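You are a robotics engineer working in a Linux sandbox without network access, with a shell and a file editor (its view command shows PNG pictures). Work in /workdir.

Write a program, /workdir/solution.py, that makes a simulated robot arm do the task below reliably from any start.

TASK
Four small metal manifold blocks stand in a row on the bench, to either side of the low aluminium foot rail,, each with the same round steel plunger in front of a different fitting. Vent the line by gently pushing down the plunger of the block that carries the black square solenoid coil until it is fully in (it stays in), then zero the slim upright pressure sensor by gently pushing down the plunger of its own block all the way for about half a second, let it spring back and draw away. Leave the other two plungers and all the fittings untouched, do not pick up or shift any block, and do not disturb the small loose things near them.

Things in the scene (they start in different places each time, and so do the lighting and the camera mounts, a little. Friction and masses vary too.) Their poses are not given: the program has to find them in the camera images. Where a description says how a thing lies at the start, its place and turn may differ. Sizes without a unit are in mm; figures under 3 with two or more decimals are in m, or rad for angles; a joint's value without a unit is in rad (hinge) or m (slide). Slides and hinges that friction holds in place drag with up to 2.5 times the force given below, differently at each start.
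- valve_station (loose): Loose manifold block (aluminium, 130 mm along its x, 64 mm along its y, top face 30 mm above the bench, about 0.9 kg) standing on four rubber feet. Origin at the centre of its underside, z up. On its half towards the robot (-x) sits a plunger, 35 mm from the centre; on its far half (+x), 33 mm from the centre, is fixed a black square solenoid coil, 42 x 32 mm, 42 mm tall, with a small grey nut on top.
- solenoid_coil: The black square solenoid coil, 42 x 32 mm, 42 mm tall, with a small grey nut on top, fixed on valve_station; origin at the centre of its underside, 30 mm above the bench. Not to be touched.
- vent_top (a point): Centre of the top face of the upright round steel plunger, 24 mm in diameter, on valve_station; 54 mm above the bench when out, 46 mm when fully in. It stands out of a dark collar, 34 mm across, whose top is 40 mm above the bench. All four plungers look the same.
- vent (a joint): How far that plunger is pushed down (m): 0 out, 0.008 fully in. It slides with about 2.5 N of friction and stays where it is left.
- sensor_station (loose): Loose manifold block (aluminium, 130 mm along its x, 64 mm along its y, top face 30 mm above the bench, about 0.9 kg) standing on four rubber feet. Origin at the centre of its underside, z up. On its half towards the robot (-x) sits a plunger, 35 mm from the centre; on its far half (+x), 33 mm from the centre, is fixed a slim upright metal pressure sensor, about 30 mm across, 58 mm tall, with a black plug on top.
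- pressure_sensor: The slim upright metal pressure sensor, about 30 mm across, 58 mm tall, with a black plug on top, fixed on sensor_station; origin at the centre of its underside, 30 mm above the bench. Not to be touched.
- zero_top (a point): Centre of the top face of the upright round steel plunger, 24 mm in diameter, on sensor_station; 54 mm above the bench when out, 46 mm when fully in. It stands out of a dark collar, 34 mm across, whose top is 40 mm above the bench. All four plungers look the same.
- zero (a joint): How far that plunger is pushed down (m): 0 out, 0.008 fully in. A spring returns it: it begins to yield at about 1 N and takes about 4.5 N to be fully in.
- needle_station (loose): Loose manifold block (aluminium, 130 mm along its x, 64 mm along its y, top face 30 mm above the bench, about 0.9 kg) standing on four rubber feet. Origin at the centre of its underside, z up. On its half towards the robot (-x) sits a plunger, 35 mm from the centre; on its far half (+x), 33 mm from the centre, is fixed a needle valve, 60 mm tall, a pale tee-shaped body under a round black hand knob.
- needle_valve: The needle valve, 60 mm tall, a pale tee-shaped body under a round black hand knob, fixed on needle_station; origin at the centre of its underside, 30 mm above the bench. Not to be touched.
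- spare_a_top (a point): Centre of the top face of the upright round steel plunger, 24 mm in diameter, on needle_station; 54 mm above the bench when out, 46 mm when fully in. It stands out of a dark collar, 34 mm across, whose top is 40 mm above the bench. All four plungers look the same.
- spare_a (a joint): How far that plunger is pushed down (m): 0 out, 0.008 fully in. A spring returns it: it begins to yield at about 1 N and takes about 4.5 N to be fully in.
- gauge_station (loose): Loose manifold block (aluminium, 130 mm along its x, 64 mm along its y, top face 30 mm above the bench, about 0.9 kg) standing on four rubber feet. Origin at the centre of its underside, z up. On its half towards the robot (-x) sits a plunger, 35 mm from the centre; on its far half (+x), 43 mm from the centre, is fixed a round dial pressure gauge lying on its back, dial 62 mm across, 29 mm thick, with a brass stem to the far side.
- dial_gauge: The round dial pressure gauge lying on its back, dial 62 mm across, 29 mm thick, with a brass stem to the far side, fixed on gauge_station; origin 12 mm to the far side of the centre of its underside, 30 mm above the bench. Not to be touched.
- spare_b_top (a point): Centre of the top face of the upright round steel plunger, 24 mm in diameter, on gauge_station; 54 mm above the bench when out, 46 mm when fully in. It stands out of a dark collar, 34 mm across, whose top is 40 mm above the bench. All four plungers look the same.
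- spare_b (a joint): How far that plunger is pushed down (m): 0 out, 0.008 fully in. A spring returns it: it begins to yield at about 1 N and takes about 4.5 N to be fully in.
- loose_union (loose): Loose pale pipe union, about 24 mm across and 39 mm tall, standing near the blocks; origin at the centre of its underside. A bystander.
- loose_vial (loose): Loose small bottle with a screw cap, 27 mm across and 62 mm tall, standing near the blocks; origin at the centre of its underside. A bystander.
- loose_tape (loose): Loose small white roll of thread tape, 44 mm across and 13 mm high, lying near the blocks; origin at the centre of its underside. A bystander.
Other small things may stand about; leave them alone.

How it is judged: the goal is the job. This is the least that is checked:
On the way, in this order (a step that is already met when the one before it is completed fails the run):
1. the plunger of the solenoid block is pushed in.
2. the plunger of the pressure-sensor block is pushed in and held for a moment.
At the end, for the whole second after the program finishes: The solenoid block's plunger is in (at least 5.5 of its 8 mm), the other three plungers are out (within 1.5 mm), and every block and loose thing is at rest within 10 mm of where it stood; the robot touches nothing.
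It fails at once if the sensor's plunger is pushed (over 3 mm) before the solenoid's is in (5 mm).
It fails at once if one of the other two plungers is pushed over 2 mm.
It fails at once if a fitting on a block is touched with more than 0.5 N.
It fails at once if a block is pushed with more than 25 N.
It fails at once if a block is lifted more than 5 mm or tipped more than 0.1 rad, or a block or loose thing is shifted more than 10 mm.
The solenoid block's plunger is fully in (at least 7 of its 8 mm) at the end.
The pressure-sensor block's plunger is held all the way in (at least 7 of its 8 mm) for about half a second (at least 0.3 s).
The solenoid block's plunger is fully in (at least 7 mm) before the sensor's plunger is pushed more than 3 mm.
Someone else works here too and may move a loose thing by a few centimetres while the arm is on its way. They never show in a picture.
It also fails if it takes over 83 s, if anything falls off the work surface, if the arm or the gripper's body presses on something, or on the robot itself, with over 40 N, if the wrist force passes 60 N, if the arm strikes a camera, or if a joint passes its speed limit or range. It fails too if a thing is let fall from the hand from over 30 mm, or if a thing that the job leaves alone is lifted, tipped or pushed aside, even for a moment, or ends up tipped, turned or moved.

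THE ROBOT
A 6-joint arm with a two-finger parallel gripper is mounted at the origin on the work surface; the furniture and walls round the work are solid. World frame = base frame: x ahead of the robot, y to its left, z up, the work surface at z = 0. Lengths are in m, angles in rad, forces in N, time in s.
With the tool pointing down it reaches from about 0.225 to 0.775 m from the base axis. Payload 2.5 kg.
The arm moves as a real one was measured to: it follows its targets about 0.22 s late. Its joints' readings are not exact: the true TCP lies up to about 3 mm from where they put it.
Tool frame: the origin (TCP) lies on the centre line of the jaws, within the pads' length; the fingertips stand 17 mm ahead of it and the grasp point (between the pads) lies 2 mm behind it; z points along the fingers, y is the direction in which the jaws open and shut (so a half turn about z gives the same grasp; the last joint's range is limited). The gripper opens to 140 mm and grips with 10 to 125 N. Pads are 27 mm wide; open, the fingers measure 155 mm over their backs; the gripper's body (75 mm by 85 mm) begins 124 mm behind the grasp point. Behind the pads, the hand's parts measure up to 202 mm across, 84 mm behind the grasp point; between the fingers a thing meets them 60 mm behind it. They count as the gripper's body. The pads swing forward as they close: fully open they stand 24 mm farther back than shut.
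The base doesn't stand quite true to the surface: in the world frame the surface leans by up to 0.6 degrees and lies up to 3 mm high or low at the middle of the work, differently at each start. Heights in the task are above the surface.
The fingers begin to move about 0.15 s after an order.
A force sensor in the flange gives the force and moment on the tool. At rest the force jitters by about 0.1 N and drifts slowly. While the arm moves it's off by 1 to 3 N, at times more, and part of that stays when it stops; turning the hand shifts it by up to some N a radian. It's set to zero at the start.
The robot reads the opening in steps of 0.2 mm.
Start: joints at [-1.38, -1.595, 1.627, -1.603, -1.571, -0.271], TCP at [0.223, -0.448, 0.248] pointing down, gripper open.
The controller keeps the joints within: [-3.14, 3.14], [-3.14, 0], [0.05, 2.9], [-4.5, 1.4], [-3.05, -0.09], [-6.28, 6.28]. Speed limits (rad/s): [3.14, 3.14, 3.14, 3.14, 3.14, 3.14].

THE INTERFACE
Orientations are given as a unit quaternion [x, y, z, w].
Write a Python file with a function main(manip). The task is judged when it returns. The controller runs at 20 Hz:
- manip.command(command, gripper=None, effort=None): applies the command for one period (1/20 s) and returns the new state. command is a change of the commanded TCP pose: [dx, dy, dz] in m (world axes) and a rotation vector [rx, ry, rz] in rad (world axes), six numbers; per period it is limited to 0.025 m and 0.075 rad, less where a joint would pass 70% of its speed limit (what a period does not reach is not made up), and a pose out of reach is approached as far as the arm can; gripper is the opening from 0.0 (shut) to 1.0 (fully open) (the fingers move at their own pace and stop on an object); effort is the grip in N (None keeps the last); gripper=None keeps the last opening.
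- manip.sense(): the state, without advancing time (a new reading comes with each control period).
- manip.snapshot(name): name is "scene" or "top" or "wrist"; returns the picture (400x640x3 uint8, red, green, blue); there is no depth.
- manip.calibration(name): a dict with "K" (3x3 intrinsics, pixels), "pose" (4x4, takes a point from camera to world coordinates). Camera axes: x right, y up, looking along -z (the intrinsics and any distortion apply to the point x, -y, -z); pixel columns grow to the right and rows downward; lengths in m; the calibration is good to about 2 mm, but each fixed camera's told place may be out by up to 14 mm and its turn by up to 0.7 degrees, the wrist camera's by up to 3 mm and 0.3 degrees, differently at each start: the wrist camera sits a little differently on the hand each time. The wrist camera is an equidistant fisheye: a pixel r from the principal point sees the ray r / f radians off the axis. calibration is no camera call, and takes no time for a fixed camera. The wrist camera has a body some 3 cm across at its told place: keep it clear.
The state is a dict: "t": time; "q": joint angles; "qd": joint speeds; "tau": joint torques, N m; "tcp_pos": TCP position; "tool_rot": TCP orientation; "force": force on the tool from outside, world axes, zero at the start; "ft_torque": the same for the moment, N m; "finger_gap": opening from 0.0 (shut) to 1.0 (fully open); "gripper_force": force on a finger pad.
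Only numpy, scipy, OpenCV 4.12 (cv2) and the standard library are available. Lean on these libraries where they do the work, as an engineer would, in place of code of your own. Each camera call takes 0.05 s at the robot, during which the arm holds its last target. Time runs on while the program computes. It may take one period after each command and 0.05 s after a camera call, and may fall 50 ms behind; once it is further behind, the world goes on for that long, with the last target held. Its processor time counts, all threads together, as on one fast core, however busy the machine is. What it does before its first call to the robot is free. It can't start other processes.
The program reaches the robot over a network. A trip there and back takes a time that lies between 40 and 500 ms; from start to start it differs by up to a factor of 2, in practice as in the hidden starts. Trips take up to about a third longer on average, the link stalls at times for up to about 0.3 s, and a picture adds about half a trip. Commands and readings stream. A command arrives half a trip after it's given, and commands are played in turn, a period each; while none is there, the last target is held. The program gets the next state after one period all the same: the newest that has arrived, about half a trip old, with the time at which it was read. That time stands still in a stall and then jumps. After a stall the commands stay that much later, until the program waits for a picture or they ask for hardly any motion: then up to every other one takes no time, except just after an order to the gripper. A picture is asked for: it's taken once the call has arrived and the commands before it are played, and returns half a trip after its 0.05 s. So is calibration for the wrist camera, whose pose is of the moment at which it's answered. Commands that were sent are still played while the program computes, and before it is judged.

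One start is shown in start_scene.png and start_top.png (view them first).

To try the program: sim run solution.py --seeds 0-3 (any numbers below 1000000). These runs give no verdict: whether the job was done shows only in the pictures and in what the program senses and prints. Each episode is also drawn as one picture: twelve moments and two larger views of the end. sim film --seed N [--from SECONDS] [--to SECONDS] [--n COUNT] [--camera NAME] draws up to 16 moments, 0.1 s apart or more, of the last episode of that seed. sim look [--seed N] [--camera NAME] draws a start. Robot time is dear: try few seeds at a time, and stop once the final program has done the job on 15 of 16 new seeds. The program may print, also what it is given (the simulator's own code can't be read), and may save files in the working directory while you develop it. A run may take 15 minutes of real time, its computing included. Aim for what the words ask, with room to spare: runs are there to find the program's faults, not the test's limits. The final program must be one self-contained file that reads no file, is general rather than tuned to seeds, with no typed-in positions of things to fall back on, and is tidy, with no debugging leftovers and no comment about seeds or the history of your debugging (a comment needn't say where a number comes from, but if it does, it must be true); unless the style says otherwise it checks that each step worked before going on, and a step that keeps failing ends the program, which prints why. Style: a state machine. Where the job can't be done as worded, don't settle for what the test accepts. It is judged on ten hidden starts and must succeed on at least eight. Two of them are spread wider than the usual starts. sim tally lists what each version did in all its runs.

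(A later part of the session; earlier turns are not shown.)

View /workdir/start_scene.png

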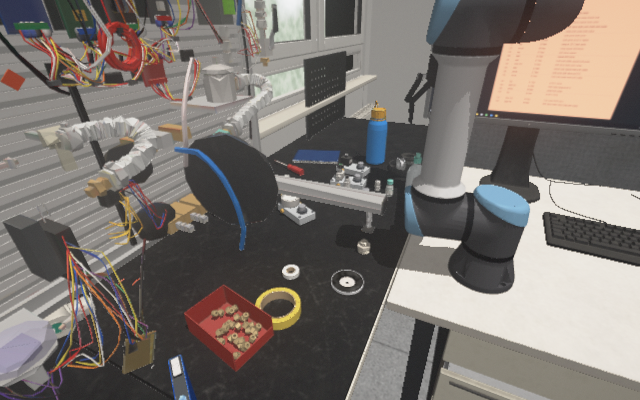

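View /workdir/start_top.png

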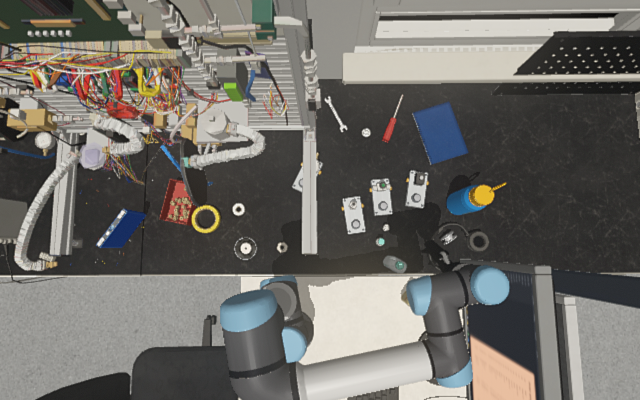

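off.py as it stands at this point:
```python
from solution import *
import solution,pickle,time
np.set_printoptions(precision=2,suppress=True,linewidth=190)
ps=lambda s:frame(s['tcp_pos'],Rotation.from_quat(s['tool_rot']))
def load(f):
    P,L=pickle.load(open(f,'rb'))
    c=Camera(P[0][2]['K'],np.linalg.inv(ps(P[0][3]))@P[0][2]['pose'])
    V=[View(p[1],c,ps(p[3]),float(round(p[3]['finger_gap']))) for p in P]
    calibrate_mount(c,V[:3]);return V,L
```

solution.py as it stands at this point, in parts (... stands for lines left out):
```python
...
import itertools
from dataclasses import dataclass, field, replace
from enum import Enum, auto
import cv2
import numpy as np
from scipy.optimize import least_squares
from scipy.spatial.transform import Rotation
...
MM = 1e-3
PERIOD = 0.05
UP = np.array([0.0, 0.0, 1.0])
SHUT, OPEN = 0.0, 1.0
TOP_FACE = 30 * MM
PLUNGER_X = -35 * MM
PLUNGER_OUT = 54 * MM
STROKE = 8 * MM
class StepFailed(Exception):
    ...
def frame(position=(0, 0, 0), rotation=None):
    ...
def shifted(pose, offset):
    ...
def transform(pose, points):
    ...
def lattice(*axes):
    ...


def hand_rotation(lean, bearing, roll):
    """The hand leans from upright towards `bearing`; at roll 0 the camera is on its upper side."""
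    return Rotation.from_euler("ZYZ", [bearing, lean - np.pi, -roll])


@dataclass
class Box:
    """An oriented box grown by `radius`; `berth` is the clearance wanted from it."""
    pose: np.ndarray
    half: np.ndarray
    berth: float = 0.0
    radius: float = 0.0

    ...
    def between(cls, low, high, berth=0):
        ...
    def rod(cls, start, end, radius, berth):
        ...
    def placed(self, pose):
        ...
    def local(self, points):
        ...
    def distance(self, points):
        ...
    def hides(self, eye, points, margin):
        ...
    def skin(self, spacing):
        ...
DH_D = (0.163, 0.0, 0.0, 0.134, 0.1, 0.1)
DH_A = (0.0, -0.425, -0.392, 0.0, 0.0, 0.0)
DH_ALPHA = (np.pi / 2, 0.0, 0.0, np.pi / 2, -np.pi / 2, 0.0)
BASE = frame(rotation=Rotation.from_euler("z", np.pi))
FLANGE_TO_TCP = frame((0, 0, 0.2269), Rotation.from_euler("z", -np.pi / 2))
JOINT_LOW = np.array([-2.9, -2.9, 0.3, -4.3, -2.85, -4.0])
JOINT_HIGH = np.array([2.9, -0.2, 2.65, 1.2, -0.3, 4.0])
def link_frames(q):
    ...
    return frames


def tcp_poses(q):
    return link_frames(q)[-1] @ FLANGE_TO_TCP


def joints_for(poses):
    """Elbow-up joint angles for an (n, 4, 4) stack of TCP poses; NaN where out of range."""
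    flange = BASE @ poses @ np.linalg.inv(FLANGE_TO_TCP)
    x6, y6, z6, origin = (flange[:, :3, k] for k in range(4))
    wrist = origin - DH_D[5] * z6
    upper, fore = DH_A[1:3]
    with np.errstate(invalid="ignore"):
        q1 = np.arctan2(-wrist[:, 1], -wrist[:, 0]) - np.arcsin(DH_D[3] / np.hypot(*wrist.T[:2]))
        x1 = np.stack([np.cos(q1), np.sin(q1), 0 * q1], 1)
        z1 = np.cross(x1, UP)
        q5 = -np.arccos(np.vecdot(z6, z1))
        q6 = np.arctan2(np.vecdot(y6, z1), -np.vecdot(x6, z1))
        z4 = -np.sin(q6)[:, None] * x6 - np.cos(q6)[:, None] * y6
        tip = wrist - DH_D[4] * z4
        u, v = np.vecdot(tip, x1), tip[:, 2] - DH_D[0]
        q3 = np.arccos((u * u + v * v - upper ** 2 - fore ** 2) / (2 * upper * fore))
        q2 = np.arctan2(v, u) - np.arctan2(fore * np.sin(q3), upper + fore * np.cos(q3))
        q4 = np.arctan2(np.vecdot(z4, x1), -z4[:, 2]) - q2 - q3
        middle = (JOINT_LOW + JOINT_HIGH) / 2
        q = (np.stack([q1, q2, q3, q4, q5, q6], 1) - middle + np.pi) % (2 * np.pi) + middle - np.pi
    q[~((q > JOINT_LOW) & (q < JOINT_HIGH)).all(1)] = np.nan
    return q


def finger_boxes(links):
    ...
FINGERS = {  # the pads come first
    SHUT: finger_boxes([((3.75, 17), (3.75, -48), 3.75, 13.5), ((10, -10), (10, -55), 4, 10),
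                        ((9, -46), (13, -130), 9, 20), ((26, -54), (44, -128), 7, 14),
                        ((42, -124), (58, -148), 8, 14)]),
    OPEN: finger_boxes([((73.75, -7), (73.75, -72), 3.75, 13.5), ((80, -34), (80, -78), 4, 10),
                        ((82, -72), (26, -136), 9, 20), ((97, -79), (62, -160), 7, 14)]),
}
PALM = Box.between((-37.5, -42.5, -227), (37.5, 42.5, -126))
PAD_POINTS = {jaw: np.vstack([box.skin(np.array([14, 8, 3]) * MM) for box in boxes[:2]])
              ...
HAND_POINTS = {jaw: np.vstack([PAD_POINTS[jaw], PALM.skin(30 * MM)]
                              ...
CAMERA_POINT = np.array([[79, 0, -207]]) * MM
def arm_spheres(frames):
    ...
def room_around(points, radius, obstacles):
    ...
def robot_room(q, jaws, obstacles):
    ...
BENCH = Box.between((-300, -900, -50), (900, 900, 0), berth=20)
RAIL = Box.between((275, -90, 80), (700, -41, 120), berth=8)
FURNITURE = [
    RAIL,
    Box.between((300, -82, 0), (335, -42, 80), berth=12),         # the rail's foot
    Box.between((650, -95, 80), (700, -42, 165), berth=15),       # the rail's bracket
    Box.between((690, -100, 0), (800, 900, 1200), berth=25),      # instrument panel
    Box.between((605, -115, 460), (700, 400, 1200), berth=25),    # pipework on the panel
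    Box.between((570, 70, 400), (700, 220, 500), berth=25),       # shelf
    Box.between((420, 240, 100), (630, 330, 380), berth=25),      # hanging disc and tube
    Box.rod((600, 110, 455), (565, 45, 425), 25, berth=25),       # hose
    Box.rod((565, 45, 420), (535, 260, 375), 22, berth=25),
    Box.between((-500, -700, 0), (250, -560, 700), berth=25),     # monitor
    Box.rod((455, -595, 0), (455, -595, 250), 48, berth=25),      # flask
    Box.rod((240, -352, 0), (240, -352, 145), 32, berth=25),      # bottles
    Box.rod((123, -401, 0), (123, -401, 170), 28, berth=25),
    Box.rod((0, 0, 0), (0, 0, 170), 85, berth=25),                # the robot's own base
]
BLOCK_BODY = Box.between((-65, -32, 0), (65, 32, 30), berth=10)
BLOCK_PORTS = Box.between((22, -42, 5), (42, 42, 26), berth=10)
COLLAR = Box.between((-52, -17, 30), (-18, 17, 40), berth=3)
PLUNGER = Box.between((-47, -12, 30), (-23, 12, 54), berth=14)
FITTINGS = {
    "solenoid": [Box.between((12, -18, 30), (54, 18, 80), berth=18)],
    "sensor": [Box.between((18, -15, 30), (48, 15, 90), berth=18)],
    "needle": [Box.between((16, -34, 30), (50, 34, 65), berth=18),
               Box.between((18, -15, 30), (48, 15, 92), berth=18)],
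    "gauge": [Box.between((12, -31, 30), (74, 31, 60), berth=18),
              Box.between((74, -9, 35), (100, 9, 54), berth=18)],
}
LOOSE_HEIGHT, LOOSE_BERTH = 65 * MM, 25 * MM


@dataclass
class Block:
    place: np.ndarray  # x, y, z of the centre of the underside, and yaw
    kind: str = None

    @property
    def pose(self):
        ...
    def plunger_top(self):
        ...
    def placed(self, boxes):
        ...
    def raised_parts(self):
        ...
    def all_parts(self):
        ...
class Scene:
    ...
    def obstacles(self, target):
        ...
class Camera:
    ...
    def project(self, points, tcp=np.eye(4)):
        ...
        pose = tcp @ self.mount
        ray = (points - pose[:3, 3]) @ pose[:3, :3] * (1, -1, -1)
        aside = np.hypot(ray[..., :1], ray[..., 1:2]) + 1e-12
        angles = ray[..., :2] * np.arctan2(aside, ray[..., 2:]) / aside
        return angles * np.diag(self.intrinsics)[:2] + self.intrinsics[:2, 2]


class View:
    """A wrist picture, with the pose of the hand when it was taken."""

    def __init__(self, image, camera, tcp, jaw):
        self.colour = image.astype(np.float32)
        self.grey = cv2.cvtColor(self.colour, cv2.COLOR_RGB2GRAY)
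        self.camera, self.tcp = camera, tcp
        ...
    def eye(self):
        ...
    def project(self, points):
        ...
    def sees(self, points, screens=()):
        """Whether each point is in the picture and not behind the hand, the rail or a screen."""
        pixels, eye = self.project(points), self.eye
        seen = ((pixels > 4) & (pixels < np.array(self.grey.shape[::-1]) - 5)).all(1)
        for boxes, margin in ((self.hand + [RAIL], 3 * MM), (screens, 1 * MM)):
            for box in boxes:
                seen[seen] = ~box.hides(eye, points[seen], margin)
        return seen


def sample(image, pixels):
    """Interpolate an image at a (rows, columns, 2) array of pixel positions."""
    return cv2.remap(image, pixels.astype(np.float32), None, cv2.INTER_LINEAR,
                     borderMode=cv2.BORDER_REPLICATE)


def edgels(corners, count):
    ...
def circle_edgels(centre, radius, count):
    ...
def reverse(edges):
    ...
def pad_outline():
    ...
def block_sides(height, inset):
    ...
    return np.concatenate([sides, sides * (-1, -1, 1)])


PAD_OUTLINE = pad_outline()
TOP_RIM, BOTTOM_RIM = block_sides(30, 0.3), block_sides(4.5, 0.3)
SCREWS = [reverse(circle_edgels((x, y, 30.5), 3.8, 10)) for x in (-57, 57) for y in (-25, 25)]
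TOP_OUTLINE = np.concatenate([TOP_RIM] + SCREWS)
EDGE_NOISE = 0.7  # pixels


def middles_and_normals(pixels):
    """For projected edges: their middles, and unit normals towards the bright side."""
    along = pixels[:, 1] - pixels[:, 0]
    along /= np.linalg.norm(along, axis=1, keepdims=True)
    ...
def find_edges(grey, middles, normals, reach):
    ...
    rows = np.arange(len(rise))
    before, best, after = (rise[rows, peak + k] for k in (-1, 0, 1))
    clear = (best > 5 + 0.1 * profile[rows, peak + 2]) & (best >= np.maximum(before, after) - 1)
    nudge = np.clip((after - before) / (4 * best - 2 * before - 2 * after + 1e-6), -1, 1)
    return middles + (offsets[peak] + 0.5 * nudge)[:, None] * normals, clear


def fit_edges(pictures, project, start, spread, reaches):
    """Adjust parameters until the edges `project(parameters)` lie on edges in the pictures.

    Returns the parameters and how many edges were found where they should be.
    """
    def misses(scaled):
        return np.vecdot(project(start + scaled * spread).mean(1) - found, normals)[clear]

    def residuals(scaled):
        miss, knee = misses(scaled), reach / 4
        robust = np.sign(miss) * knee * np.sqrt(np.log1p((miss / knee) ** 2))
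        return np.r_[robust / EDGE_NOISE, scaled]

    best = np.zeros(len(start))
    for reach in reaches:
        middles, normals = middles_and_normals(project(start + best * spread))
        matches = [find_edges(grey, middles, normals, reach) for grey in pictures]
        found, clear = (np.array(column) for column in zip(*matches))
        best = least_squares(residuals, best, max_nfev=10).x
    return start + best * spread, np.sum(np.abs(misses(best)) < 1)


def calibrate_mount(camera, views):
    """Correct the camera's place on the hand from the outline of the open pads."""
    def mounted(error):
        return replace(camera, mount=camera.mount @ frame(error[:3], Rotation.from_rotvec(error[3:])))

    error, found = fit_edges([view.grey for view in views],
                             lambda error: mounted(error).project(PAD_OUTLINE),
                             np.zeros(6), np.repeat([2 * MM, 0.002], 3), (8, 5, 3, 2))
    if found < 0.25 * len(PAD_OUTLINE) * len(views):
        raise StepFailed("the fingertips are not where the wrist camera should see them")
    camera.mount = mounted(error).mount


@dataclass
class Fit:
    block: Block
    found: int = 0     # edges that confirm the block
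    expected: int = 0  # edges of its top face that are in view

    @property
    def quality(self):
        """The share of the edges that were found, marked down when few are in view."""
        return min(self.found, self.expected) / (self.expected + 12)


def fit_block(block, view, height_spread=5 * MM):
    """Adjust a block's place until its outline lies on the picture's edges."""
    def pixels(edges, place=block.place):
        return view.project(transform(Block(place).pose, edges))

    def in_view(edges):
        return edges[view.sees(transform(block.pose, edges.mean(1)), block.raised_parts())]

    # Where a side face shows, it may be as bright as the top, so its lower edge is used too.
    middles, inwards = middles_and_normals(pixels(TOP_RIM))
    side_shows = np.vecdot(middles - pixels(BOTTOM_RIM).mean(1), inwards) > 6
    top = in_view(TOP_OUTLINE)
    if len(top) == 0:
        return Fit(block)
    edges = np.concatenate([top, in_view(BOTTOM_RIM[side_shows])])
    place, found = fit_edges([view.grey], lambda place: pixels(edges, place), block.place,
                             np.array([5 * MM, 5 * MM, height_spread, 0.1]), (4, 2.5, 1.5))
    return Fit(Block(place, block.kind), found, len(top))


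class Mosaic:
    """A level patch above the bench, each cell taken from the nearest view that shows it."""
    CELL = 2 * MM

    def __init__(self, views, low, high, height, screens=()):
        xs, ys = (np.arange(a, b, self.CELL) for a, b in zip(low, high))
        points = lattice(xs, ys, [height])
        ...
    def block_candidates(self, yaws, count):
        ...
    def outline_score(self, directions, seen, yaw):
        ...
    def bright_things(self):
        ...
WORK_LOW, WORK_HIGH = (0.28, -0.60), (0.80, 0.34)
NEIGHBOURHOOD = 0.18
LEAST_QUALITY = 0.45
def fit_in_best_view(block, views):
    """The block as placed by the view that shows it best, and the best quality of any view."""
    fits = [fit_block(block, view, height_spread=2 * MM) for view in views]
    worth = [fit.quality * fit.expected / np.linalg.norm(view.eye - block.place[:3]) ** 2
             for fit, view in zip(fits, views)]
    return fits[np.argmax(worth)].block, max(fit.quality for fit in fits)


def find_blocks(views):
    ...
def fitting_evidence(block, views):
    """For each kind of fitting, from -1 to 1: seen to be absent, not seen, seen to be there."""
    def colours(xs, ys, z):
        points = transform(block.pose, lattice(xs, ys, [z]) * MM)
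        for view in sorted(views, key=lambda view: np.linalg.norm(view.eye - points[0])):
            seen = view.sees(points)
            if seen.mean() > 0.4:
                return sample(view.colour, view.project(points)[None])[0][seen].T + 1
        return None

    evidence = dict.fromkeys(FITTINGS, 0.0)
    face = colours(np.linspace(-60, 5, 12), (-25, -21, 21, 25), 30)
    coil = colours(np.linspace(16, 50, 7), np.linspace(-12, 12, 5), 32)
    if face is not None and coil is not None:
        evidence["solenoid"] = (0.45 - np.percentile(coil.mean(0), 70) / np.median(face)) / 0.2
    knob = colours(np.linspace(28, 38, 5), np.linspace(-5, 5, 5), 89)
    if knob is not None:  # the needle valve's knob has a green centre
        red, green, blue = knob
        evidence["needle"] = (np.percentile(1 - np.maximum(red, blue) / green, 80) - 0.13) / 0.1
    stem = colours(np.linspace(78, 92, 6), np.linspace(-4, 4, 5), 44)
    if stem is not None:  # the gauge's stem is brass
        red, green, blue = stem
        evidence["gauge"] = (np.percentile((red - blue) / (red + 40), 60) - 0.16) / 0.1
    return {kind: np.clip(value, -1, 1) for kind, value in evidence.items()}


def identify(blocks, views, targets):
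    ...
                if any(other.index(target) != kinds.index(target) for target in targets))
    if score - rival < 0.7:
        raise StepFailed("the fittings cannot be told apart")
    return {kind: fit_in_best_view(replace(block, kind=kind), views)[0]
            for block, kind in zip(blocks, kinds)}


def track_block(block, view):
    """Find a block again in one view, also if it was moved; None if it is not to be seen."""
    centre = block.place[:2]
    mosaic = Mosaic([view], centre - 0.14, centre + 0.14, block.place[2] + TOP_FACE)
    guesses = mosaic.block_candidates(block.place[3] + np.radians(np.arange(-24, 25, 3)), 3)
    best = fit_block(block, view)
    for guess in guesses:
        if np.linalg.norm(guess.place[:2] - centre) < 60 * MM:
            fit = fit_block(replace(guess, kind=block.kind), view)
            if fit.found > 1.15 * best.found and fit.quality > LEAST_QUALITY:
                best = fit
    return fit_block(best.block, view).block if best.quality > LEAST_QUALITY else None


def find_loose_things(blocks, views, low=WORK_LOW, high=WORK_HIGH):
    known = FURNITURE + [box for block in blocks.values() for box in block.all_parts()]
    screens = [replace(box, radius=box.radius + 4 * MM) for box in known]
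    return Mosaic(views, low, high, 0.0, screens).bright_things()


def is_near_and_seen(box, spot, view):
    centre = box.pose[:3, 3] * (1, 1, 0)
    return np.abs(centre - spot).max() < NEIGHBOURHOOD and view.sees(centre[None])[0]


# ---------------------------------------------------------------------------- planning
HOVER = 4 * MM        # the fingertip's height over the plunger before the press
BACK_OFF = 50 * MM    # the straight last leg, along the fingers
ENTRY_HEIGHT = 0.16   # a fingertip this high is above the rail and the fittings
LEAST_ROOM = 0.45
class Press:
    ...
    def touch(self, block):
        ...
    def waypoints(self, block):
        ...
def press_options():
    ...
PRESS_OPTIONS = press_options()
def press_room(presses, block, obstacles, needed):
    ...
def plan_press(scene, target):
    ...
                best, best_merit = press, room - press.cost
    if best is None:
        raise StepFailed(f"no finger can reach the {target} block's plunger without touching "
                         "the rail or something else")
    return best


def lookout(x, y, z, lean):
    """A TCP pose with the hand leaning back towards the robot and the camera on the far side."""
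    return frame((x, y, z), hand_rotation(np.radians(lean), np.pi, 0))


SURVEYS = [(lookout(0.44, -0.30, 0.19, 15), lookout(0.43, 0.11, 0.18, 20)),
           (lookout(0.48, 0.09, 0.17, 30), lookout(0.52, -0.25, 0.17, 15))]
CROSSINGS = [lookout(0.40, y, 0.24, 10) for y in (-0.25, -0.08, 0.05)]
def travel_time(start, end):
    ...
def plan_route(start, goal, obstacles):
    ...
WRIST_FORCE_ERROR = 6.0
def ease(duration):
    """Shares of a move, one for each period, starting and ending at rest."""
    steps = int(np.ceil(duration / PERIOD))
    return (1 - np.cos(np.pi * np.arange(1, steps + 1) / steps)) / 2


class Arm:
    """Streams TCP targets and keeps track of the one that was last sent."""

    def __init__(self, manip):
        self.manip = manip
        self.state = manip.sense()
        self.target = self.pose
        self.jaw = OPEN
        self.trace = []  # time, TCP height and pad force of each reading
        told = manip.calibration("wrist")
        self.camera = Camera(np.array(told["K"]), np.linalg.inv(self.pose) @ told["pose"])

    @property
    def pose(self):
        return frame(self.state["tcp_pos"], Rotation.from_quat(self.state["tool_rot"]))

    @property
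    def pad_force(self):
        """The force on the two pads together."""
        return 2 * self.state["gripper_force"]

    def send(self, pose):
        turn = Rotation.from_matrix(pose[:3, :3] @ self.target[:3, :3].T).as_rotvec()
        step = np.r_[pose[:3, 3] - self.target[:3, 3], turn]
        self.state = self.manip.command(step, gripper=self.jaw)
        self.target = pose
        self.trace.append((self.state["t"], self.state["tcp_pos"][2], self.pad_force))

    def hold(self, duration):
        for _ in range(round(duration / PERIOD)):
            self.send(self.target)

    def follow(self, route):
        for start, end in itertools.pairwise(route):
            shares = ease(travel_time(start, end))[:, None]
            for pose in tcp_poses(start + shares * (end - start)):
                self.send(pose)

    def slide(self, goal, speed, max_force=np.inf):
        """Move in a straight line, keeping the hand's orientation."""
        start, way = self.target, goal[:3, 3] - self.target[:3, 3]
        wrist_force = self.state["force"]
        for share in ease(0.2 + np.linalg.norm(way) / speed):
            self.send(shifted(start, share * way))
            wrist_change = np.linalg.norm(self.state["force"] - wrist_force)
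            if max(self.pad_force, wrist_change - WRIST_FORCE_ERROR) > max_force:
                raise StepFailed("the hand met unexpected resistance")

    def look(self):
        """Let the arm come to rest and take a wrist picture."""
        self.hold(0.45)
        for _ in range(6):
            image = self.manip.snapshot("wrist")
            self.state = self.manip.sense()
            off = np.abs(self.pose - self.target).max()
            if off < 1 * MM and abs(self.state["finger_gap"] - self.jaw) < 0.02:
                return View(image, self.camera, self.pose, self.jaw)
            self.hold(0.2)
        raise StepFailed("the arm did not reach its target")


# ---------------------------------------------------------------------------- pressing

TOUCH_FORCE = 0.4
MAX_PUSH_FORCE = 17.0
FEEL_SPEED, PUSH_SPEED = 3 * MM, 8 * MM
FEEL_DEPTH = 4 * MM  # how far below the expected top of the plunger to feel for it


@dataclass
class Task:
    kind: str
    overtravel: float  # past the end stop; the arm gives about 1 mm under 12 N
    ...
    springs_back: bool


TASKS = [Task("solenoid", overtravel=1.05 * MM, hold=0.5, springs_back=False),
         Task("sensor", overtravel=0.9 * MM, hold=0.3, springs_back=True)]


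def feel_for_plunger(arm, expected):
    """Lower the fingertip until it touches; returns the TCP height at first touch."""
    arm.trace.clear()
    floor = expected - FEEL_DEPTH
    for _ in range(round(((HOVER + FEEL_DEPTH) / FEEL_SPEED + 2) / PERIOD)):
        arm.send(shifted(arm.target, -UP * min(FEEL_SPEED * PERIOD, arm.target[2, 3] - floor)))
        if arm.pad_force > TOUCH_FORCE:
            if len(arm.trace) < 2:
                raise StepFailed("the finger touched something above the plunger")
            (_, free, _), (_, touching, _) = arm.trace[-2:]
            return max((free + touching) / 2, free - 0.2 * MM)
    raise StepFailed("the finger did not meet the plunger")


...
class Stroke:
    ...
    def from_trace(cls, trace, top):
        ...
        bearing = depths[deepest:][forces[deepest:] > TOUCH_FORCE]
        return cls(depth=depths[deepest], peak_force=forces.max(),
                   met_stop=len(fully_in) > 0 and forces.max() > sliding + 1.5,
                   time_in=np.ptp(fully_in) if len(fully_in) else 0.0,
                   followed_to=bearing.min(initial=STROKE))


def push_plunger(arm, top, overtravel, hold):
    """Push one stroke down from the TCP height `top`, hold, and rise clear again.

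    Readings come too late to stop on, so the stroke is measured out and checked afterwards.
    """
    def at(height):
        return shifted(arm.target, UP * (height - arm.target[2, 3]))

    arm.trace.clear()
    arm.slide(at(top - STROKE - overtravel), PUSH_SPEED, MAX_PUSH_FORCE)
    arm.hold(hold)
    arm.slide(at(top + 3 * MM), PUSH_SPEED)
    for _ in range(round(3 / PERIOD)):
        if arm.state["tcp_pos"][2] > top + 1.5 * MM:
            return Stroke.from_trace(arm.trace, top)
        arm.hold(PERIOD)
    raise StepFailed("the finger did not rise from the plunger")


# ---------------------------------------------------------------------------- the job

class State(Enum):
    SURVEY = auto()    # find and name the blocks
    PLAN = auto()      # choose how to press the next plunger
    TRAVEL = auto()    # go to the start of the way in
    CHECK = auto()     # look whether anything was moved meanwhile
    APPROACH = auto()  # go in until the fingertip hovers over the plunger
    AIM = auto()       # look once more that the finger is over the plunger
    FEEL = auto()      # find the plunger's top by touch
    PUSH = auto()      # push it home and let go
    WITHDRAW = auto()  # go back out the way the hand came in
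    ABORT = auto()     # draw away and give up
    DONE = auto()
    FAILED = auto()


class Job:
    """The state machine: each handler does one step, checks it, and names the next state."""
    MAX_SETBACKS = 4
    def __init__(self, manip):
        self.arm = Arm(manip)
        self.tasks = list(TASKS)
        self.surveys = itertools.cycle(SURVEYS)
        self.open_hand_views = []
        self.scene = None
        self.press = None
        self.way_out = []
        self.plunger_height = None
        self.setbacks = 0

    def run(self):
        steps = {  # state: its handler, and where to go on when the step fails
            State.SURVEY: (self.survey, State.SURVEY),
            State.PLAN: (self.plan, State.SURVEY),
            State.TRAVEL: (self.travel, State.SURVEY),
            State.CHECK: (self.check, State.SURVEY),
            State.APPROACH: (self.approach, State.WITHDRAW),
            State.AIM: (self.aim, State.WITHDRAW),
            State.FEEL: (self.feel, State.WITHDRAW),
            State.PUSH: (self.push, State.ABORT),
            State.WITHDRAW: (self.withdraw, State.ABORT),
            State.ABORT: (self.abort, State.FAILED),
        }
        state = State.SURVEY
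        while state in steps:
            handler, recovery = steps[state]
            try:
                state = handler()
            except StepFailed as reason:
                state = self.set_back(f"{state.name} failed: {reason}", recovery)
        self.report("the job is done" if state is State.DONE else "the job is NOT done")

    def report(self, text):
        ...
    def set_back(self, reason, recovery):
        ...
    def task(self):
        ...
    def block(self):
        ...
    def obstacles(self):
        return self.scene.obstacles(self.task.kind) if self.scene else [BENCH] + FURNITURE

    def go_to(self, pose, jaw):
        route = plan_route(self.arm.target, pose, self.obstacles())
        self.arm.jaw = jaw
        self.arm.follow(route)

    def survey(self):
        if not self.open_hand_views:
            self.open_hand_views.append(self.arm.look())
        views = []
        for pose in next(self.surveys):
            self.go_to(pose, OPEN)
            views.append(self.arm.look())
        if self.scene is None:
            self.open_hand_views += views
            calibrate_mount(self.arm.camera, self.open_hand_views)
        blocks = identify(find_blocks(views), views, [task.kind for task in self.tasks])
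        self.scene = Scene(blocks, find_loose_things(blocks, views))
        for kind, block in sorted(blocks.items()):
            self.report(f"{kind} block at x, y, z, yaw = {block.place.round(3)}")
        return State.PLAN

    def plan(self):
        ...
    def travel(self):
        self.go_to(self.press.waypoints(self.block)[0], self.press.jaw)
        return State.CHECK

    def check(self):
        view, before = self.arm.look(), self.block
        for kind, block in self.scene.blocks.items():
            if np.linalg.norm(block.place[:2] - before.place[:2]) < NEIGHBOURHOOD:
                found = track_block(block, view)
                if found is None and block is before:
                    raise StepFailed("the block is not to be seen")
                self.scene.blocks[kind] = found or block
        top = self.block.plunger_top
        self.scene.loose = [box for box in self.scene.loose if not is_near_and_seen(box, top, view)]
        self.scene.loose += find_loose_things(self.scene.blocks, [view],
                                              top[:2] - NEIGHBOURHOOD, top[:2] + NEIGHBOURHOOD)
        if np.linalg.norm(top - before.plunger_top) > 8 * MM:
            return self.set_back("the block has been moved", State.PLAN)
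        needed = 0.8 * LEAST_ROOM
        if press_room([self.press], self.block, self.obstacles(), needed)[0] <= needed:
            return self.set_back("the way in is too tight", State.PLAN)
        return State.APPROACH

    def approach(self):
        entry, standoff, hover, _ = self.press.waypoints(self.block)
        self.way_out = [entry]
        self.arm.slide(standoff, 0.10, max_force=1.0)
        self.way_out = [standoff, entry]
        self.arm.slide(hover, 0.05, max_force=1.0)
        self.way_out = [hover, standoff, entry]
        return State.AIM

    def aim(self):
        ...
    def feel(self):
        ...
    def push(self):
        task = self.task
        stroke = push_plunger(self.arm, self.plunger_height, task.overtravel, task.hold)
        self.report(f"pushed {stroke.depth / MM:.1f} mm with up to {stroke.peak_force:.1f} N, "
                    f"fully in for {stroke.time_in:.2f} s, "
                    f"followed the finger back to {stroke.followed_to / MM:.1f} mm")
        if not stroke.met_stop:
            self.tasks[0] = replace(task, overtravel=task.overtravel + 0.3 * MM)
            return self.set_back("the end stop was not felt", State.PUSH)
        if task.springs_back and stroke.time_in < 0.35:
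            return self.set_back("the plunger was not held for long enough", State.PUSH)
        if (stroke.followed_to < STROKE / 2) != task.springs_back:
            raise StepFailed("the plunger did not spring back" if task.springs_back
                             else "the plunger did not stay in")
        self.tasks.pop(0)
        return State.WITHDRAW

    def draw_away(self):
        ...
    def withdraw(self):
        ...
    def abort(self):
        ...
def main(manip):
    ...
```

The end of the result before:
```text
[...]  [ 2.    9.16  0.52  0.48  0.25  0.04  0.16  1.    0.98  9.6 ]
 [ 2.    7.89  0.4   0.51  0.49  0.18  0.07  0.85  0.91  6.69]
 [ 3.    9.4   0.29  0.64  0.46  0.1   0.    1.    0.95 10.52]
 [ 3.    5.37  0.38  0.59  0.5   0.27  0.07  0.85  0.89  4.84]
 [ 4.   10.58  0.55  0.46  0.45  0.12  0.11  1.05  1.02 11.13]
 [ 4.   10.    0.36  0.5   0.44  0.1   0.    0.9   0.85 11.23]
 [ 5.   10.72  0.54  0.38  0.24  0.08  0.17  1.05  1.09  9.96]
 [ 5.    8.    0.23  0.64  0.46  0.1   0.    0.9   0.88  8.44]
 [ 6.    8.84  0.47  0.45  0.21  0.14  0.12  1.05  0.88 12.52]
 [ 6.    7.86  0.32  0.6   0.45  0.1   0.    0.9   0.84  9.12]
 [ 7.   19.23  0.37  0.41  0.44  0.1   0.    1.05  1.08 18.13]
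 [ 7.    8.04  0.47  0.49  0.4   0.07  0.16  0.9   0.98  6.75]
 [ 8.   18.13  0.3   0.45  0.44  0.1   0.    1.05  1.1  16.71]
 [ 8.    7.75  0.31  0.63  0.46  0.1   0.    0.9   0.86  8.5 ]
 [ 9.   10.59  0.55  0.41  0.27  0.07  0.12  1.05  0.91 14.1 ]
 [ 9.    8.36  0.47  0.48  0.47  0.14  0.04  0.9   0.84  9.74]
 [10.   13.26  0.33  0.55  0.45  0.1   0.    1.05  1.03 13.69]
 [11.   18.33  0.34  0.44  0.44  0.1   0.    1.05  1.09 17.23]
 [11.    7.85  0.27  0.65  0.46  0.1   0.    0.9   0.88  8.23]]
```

```bash
cd /workdir; cat > t16.py <<'E'
from off import *
for n in range(12):
    V,L=load('d/r%03d.pk'%n);vs=V[3:5] if n==7 else V[1:3];B=identify(find_blocks(vs),vs,['solenoid']);vs=V[1:3];o=[]
    for k in FITTINGS:
        b=B[k];r=[]
        for v in vs:
            def col(xs,ys,z):
                pts=transform(b.pose,lattice(xs,ys,[z])*MM);s=v.sees(pts)
                if s.mean()>.4: return sample(v.grey,v.project(pts)[None])[0][s]
                return np.array([np.nan])
            face=col(np.linspace(-60,5,12),(-25,-21,21,25),30);coil=col((15,17,19,47,49,51),(-13,-11,-9,9,11,13),32)
            r+=[np.percentile(coil,65)/np.percentile(face,85)]
        o.append(np.array(r))
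    print(n,*o)
E
python3 t16.py
```

```text
0 [nan nan] [1.   0.99] [0.99 0.97] [1.   0.97]
1 [0.15  nan] [1.   0.99] [0.98 0.88] [1.   0.41]
2 [0.23  nan] [0.89 0.86] [0.98 1.  ] [1.04 0.85]
3 [0.36 0.28] [ nan 0.97] [0.95 0.98] [1.04 0.49]
4 [0.52 0.82] [0.97 0.98] [0.97 0.99] [1.07 0.49]
5 [0.32  nan] [0.99 0.99] [0.71 1.03] [0.86 1.03]
6 [nan nan] [0.97 0.97] [0.94 0.98] [1.04 1.03]
7 [ nan 0.16] [0.9  0.73] [0.86  nan] [1.1  0.69]
8 [0.24 0.3 ] [0.96 0.97] [0.95 0.96] [1.05 0.89]
9 [0.21  nan] [0.92 1.  ] [1.03 0.87] [1.  0.4]
10 [0.43 0.38] [nan nan] [0.94 0.98] [0.94 0.96]
11 [0.4 nan] [1.   0.98] [1.   0.98] [0.99 0.99]
```

```bash
cd /workdir; python3 - <<'E'
s=open('solution.py').read()
def rep(a,b):
    global s
    assert s.count(a)==1,a
    s=s.replace(a,b)
def cut(a,b,new):
    global s
    i=s.index(a);j=s.index(b,i);s=s[:i]+new+s[j:]
cut("class View:","    @property\n    def eye",'''class Viewpoint:
    """What the wrist camera can see with the hand at a given pose."""

    def __init__(self, camera, tcp, jaw):
        self.camera, self.tcp = camera, tcp
        self.hand = [box.placed(tcp) for box in FINGERS[jaw] + [PALM]]

''')
rep("np.array(self.grey.shape[::-1]) - 5","PICTURE_SIZE - 5")
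rep("@dataclass\nclass Camera:","PICTURE_SIZE = np.array([640, 400])\n\n\n@dataclass\nclass Camera:")
rep('''def sample(image, pixels):''','''class View(Viewpoint):
    """A wrist picture."""

    def __init__(self, image, camera, tcp, jaw):
        super().__init__(camera, tcp, jaw)
        self.colour = image.astype(np.float32)
        self.grey = cv2.cvtColor(self.colour, cv2.COLOR_RGB2GRAY)


def sample(image, pixels):''')
rep("EDGE_NOISE = 0.7","COLLAR_FOOT = reverse(circle_edgels((-35, 0, 30), 16.8, 32))\nPLUNGER_RIM = circle_edgels((-35, 0, 54), 11.8, 24)\nEDGE_NOISE = 0.7")
cut("def fit_block(","class Mosaic",'''def outline_in_view(block, view):
    """The block's edges that must show from a viewpoint, and those that may show as well."""
    def pixels(edges):
        return view.project(transform(block.pose, edges))

    def unhidden(edges, screens):
        return edges[view.sees(transform(block.pose, edges.mean(1)), screens)]

    def near_half(ring):
        middles = transform(block.pose, ring.mean(1))
        return ring[(middles - middles.mean(0))[:, :2] @ (view.eye - block.plunger_top)[:2] > 0]

    # Where a side face shows, it may be as bright as the top, so its lower edge is used too.
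    middles, inwards = middles_and_normals(pixels(TOP_RIM))
    side_shows = np.vecdot(middles - pixels(BOTTOM_RIM).mean(1), inwards) > 6
    fitting = block.placed(FITTINGS.get(block.kind, []))
    sure = [unhidden(TOP_OUTLINE, block.raised_parts()), unhidden(near_half(COLLAR_FOOT), fitting)]
    extra = [unhidden(BOTTOM_RIM[side_shows], []), unhidden(near_half(PLUNGER_RIM), fitting)]
    return np.concatenate(sure), np.concatenate(extra)


def fit_block(block, view, height_spread):
    """Adjust a block's place until its outline lies on the picture's edges."""
    sure, extra = outline_in_view(block, view)
    if len(sure) == 0:
        return Fit(block)
    edges = np.concatenate([sure, extra])
    place, found = fit_edges([view.grey],
                             lambda place: view.project(transform(Block(place).pose, edges)),
                             block.place, np.array([5 * MM, 5 * MM, height_spread, 0.1]),
                             (4, 2.5, 1.5))
    return Fit(Block(place, block.kind), found, len(sure), len(extra))


''')
cut("    found: int = 0 ","def outline_in_view",'''    found: int = 0  # edges that confirm the block
    sure: int = 0   # edges that must show
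    extra: int = 0  # edges that may show

    @property
    def quality(self):
        """About the share of the edges that were found, marked down when few are in view."""
        return self.found / (self.sure + self.extra / 2 + 12)


''')
rep("fit.quality * fit.expected /","fit.quality * fit.found /")
cut("def track_block","def find_loose_things",'''def track_block(block, view):
    """The best fit of a block in one view, allowing for its having been moved."""
    centre = block.place[:2]
    mosaic = Mosaic([view], centre - 0.14, centre + 0.14, block.place[2] + TOP_FACE)
    guesses = mosaic.block_candidates(block.place[3] + np.radians(np.arange(-24, 25, 3)), 3)
    places = [block.place] + [guess.place for guess in guesses
                              if np.linalg.norm(guess.place[:2] - centre) < 60 * MM]
    fits = [fit_block(Block(place, block.kind), view, 3 * MM) for place in places]
    best = max(fits, key=lambda fit: fit.quality * fit.found)
    return fit_block(best.block, view, 3 * MM)


def updated_neighbour(block, view):
    """The block at its new place if the view plainly shows that it was moved."""
    if fit_block(block, view, 2 * MM).quality > LEAST_QUALITY:
        return block
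    fit = track_block(block, view)
    return fit.block if fit.quality > 0.7 and fit.found > 50 else block


''')
cut("    def colours(xs, ys, z):","    if knob is not None",'''    def colours(xy, z):
        points = transform(block.pose, np.c_[xy, np.full(len(xy), z)] * MM)
        for view in sorted(views, key=lambda view: np.linalg.norm(view.eye - points[0])):
            seen = view.sees(points)
            if seen.mean() > 0.35:
                return sample(view.colour, view.project(points)[None])[0][seen].T + 1
        return None

    evidence = dict.fromkeys(FITTINGS, 0.0)
    face = colours(lattice(np.linspace(-60, 5, 12), (-25, -21, 21, 25)), 30)
    coil = colours(lattice((15, 17, 19, 28, 38, 47, 49, 51), (-13, -11, -9, 0, 9, 11, 13)), 32)
    if face is not None and coil is not None:  # the coil is dark right into its corners
        evidence["solenoid"] = (0.6 - coil.mean() / np.percentile(face.mean(0), 85)) / 0.15
    knob = colours(lattice(np.linspace(28, 38, 5), np.linspace(-5, 5, 5)), 89)
''')
rep("colours(np.linspace(78, 92, 6), np.linspace(-4, 4, 5), 44)","colours(lattice(np.linspace(78, 92, 6), np.linspace(-4, 4, 5)), 44)")
rep('''def lookout(x, y''','''def plan_inspection(press, block, camera, obstacles):
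    """Where to check the block from: the entry, or farther from the rail to see under it."""
    entry = press.waypoints(block)[0]
    aside = np.array([0, np.sign(entry[1, 3] - RAIL.pose[1, 3]), 0])
    back = -entry[:3, 2] * (1, 1, 0)
    offsets = [0 * UP] + [step * way for step in (0.06, 0.12) for way in (aside, back)]
    poses = np.array([shifted(entry, offset) for offset in offsets])
    best, best_merit = entry, -np.inf
    for offset, pose, q in zip(offsets, poses, joints_for(poses)):
        if offset.any() and (np.isnan(q[0]) or robot_room(q[None], (SHUT, OPEN), obstacles) < 1):
            continue
        shown = len(outline_in_view(block, Viewpoint(camera, pose, press.jaw))[0])
        merit = min(shown, 90) - 100 * np.linalg.norm(offset)
        if merit > best_merit:
            best, best_merit = pose, merit
    return best


def lookout(x, y''')
rep('''def joints_for(poses):''','''def vertical_compliance(pose):
    """About how far the fingertip gives under an upward push (m/N), as seen in trial presses."""
    links = link_frames(joints_for(pose[None]))[:6]
    levers = np.array([np.cross(link[0, :3, 2], pose[:3, 3] - link[0, :3, 3])[2] for link in links])
    joints = levers ** 2 @ (0, 0.13, 0.13, 0.5, 1.2, 0)
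    return (joints + 0.02 * pose[2, 1] ** 2) * MM


def joints_for(poses):''')
cut("    overtravel: float  # past","def feel_for",'''    force: float  # to aim for against the end stop
    hold: float
    springs_back: bool


TASKS = [Task("solenoid", force=10.5, hold=0.5, springs_back=False),
         Task("sensor", force=8.5, hold=0.3, springs_back=True)]


''')
rep("def push_plunger(arm, top, overtravel, hold):","def push_plunger(arm, top, force, hold):")
rep("    arm.trace.clear()\n    arm.slide(at(top - STROKE","    overtravel = 0.2 * MM + force * vertical_compliance(arm.target)\n    arm.trace.clear()\n    arm.slide(at(top - STROKE")
rep("task.overtravel, task.hold","task.force, task.hold")
rep("overtravel=task.overtravel + 0.3 * MM","force=task.force + 4")
rep("        self.open_hand_views = []\n","")
rep("    SURVEY = auto() ","    CALIBRATE = auto() # correct the camera's mount\n    SURVEY = auto() ")
rep("            State.SURVEY: (self.survey","            State.CALIBRATE: (self.calibrate, State.RELOCATE),\n            State.SURVEY: (self.survey")
s=s.replace("State.RELOCATE","State.CALIBRATE")
rep("        state = State.SURVEY\n","        state = State.CALIBRATE\n")
cut("    def survey(self):","        blocks = identify",'''    def calibrate(self):
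        if self.setbacks:  # try the fingers against another background
            self.go_to(CROSSINGS[self.setbacks % len(CROSSINGS)], OPEN)
        calibrate_mount(self.arm.camera, self.arm.look())
        return State.SURVEY

    def survey(self):
        views = []
        for pose in next(self.surveys):
            self.go_to(pose, SHUT)
            views.append(self.arm.look())
''')
rep("def calibrate_mount(camera, views):","def calibrate_mount(camera, view):")
rep('''fit_edges([view.grey for view in views],
                             lambda error''','''fit_edges(view.grey, lambda error''')
rep("0.25 * len(PAD_OUTLINE) * len(views)","0.6 * len(PAD_OUTLINE)")
rep("fit_edges([view.grey],","fit_edges(view.grey,")
rep("def fit_edges(pictures,","def fit_edges(grey,")
rep("in the pictures.","in the picture.")
rep('''        matches = [find_edges(grey, middles, normals, reach) for grey in pictures]
        found, clear = (np.array(column) for column in zip(*matches))
''','''        found, clear = find_edges(grey, middles, normals, reach)
''')
rep('''        self.go_to(self.press.waypoints(self.block)[0], self.press.jaw)
        return State.CHECK''','''        pose = plan_inspection(self.press, self.block, self.arm.camera, self.obstacles())
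        self.go_to(pose, self.press.jaw)
        return State.CHECK''')
cut("        view, before = self.arm.look()","        self.scene.loose = [box",'''        view, before = self.arm.look(), self.block
        fit = track_block(before, view)
        if fit.quality < LEAST_QUALITY:
            raise StepFailed("the block is not to be seen")
        evidence = fitting_evidence(fit.block, [view])
        if max(evidence.values()) > evidence[self.task.kind] + 0.9:
            raise StepFailed("the block seems to carry another fitting")
        top = fit.block.plunger_top
        for kind, block in self.scene.blocks.items():
            if block is before:
                self.scene.blocks[kind] = fit.block
            elif np.linalg.norm(block.place[:3] - top) < NEIGHBOURHOOD:
                self.scene.blocks[kind] = updated_neighbour(block, view)
''')
rep('''        self.way_out = [entry]
''','''        if np.linalg.norm(entry - self.arm.target) > 10 * MM:
            self.go_to(entry, self.press.jaw)
        self.way_out = [entry]
''')
rep("MAX_SETBACKS = 4","MAX_SETBACKS = 5")
cut("    CALIBRATE = auto()","    DONE = auto()",'''    CALIBRATE = auto()  # correct the camera's mount
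    SURVEY = auto()     # find and name the blocks
    PLAN = auto()       # choose how to press the next plunger
    TRAVEL = auto()     # go near it
    CHECK = auto()      # place its block exactly, and see whether anything was moved
    APPROACH = auto()   # go in until the fingertip hovers over the plunger
    AIM = auto()        # make sure that the block is still there
    FEEL = auto()       # find the plunger's top by touch
    PUSH = auto()       # push it home and let go
    WITHDRAW = auto()   # go back out the way the hand came in
    ABORT = auto()      # draw away and give up
''')
open('solution.py','w').write(s)
E
sed -i 's/calibrate_mount(c,V\[:3\])/calibrate_mount(c,V[0])/' off.py
cat > t17.py <<'E'
from off import *
import sys
for n in range(int(sys.argv[1]),int(sys.argv[2])):
  V,L=load('d/r%03d.pk'%n);e=(3,6) if n==0 else (5,7) if n==7 else (3,5)
  if len(V)!=7 and n not in(0,7): print(n,'skipped');continue
  vs=V[1:3];B=identify(find_blocks(vs),vs,['solenoid','sensor'])
  mo=Mosaic(vs,WORK_LOW,WORK_HIGH,TOP_FACE);print(n,np.array([fit_in_best_view(g,vs)[1] for g in mo.block_candidates(np.radians(np.arange(-68,69,4)),7)]),np.array([list(fitting_evidence(B[k],vs).values()) for k in FITTINGS])[:,[0,2,3]].round(1).tolist())
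  t=np.array([l[0]['t'] for l in L]);z=np.array([l[0]['tcp_pos'][2] for l in L]);F=np.array([2*l[0]['gripper_force'] for l in L]);on=np.flatnonzero(F>.4)
  for k,i,g in zip(('solenoid','sensor'),e,np.split(on,np.flatnonzero(np.diff(t[on])>6)+1)):
    f=track_block(B[k],V[i]);b=f.block;h=fit_block(b,V[i+1],1e-4);st=L[g[0]][0];jaw=float(round(st['finger_gap']))
    tip=transform(ps(st),PAD_POINTS[jaw])[:,2].min()
    print('  ',k[:3],jaw,'dz %.2f'%((tip-b.plunger_top[2])*1e3),'survey',(b.plunger_top-B[k].plunger_top)*1e3,'q %.2f'%f.quality,f.sure,'hover',(h.block.plunger_top-b.plunger_top)[:2]*1e3,'q %.2f'%h.quality,np.array(list(fitting_evidence(b,[V[i]]).values())),end=' ')
    r=np.random.default_rng(0);res=[];hq=[]
    for _ in range(8):
        a=r.uniform(0,6.3);d=r.uniform(.005,.045);g=Block(b.place+[d*np.cos(a),d*np.sin(a),0,r.uniform(-.2,.2)],k)
        m=track_block(g,V[i]);res.append(np.linalg.norm(m.block.plunger_top-b.plunger_top)*1e3);hh=fit_block(g,V[i+1],1e-4);hq.append(hh.quality*(np.linalg.norm(hh.block.plunger_top-g.plunger_top)<.003))
    print('moved %.1f falseq %.2f'%(max(res),max(hq)))
E
export OMP_NUM_THREADS=1; for a in 0 3 6 9; do python3 t17.py $a $((a+3)) > o$a.txt 2>&1 & done; wait; cat o0.txt o3.txt o6.txt o9.txt
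```

```text
0 [0.81 0.74 0.86 0.78 0.46 0.5  0.41] [[1.0, 0.0, -1.0], [-1.0, -1.0, -0.9], [-0.9, 1.0, -1.0], [-1.0, -1.0, 1.0]]
   sol 1.0 dz 1.21 survey [-0.54 -2.19 -2.43] q 0.87 86 hover [ 0.53 -0.26] q 0.69 [1. 0. 0. 0.] moved 0.5 falseq 0.12
   sen 0.0 dz -0.35 survey [0.98 0.93 0.49] q 0.85 134 hover [ 0.25 -0.47] q 0.72 [-1.    0.   -1.   -0.86] moved 0.0 falseq 0.08
1 [0.85 0.77 0.9  0.71 0.37 0.37 0.36] [[1.0, 0.0, 0.0], [-1.0, -1.0, -1.0], [-1.0, 1.0, -1.0], [-1.0, -1.0, 0.8]]
   sol 1.0 dz 0.56 survey [ 2.65 -1.77  1.18] q 0.84 74 hover [-0.06 -0.24] q 0.75 [1. 0. 0. 0.] moved 0.2 falseq 0.16
   sen 0.0 dz -0.33 survey [ 1.31 -0.53  1.23] q 0.86 130 hover [0.17 0.01] q 0.77 [-1.  0. -1. -1.] moved 0.1 falseq 0.11
2 [0.72 0.84 0.69 0.82 0.29 0.39 0.34] [[1.0, -1.0, 0.0], [-1.0, -1.0, -0.7], [-1.0, 1.0, -0.8], [-1.0, -1.0, 1.0]]
   sol 1.0 dz -0.20 survey [ 2.43 -3.23  1.5 ] q 0.78 106 hover [-0.28  0.68] q 0.61 [ 1.   0.  -1.  -0.9] moved 0.2 falseq 0.08
   sen 0.0 dz 0.38 survey [ 0.89 -0.29 -0.29] q 0.75 112 hover [ 0.33 -0.37] q 0.76 [-0.8  0.  -1.  -0.8] moved 0.4 falseq 0.10
3 [0.79 0.87 0.78 0.72 0.35 0.35 0.48] [[1.0, -1.0, -0.9], [-1.0, 0.0, -1.0], [-0.8, 1.0, -0.9], [-1.0, -1.0, 1.0]]
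   sol 0.0 dz 0.33 survey [-3.27 -1.52  0.61] q 0.64 117 hover [ 0.08 -0.43] q 0.64 [ 1.    0.   -1.   -0.92] moved 0.2 falseq 0.09
   sen 0.0 dz 0.99 survey [-0.55 -1.41 -0.72] q 0.74 108 hover [ 0.6  -0.68] q 0.79 [-1.  0.  0.  0.] moved 0.1 falseq 0.11
4 [0.74 0.84 0.7  0.76 0.38 0.31 0.39] [[-0.0, -1.0, -1.0], [-1.0, -1.0, -1.0], [-1.0, 1.0, -1.0], [-1.0, -1.0, 0.8]]
   sol 0.0 dz -0.31 survey [ 0.02 -1.47  0.17] q 0.65 111 hover [0.65 0.13] q 0.73 [ 0.62  0.   -1.   -1.  ] moved 0.2 falseq 0.24
   sen 0.0 dz -0.39 survey [-2.13 -0.11  2.58] q 0.79 121 hover [0.33 0.28] q 0.49 [-1.  0. -1. -1.] moved 0.5 falseq 0.24
5 [0.92 0.86 0.79 0.83 0.36 0.37 0.4 ] [[1.0, 0.0, -1.0], [-1.0, -1.0, -1.0], [-0.3, 1.0, -1.0], [-1.0, -1.0, 0.9]]
   sol 1.0 dz 0.12 survey [ 2.87 -0.25  0.18] q 0.79 101 hover [-0.33  0.24] q 0.46 [ 1.  0.  0. -1.] moved 0.1 falseq 0.11
   sen 0.0 dz -0.69 survey [-0.97 -0.5  -0.07] q 0.75 124 hover [-0.26  0.41] q 0.55 [-1.  0. -1. -1.] moved 0.2 falseq 0.15
6 [0.84 0.72 0.75 0.87 0.46 0.42 0.34] [[1.0, 0.0, -1.0], [-1.0, -1.0, -1.0], [-0.8, 1.0, -1.0], [-1.0, -1.0, 0.8]]
   sol 1.0 dz 0.26 survey [ 1.51 -1.58  2.78] q 0.65 97 hover [-0.62  0.39] q 0.55 [1. 0. 0. 0.] moved 0.5 falseq 0.13
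   sen 0.0 dz -1.32 survey [-0.19 -0.82  0.09] q 0.81 133 hover [-0.18  0.34] q 0.72 [-1.  0. -1. -1.] moved 0.2 falseq 0.08
7 [0.81 0.72 0.72 0.83 0.57 0.41 0.69] [[0.6, -1.0, -1.0], [-0.8, -1.0, -1.0], [-0.8, 0.0, -1.0], [-1.0, -1.0, 0.9]]
   sol 0.0 dz -0.52 survey [-3.42 -0.25  1.51] q 0.77 133 hover [ 0.26 -0.73] q 0.75 [ 1.  0. -1. -1.] moved 0.1 falseq 0.09
   sen 0.0 dz -0.57 survey [ 0.1  -1.23  0.28] q 0.87 123 hover [-0.45 -0.91] q 0.71 [-1.  0. -1. -1.] moved 0.3 falseq 0.22
8 [0.78 0.79 0.71 0.86 0.37 0.41 0.31] [[1.0, -1.0, -1.0], [-1.0, -1.0, -1.0], [-0.3, 1.0, -1.0], [-1.0, -1.0, 0.9]]
   sol 0.0 dz -1.14 survey [ 0.84 -0.12  1.42] q 0.84 127 hover [0.34 0.04] q 0.75 [ 1.  0. -1. -1.] moved 0.2 falseq 0.12
   sen 0.0 dz -0.52 survey [ 0.91 -0.49  1.53] q 0.79 128 hover [-0.15  0.08] q 0.69 [-1.  0. -1. -1.] moved 0.1 falseq 0.07
9 [0.81 0.83 0.98 0.74 0.68 0.35 0.42] [[1.0, 0.0, 0.0], [-1.0, -1.0, -1.0], [-1.0, 1.0, -1.0], [-1.0, -1.0, 0.9]]
   sol 0.0 dz 0.43 survey [ 1.52 -0.57  1.04] q 0.76 105 hover [-0.23  0.53] q 0.54 [1. 0. 0. 0.] moved 0.4 falseq 0.28
   sen 0.0 dz 1.20 survey [ 0.53  0.26 -1.08] q 0.78 109 hover [ 0.19 -0.49] q 0.62 [-1.  0. -1. -1.] moved 0.1 falseq 0.22
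10 [0.85 0.77 0.65 0.74 0.36 0.36 0.26] [[1.0, -1.0, -0.9], [-1.0, -1.0, -1.0], [-0.4, 1.0, -0.9], [-1.0, -1.0, 1.0]]
   sol 0.0 dz 0.23 survey [ 1.15 -0.56  0.97] q 0.81 133 hover [-0.17 -0.21] q 0.71 [ 1.    0.   -1.   -0.95] moved 0.1 falseq 0.11
   sen 1.0 dz 1.30 survey [ 0.33  1.1  -2.31] q 0.56 54 hover [-0.84 -1.34] q 0.55 [0. 0. 0. 0.] moved 12.4 falseq 0.57
11 [0.78 0.81 0.74 0.65 0.36 0.27 0.47] [[1.0, -1.0, -1.0], [-1.0, -1.0, -1.0], [-1.0, 1.0, -1.0], [-1.0, -1.0, 1.0]]
   sol 0.0 dz -0.53 survey [0.92 0.41 1.85] q 0.86 134 hover [0.13 0.05] q 0.78 [ 0.88  0.   -1.   -1.  ] moved 0.0 falseq 0.11
   sen 0.0 dz -0.16 survey [-0.98 -0.85  0.18] q 0.84 135 hover [-0.34  0.04] q 0.78 [-1.  0. -1. -1.] moved 0.1 falseq 0.11
```

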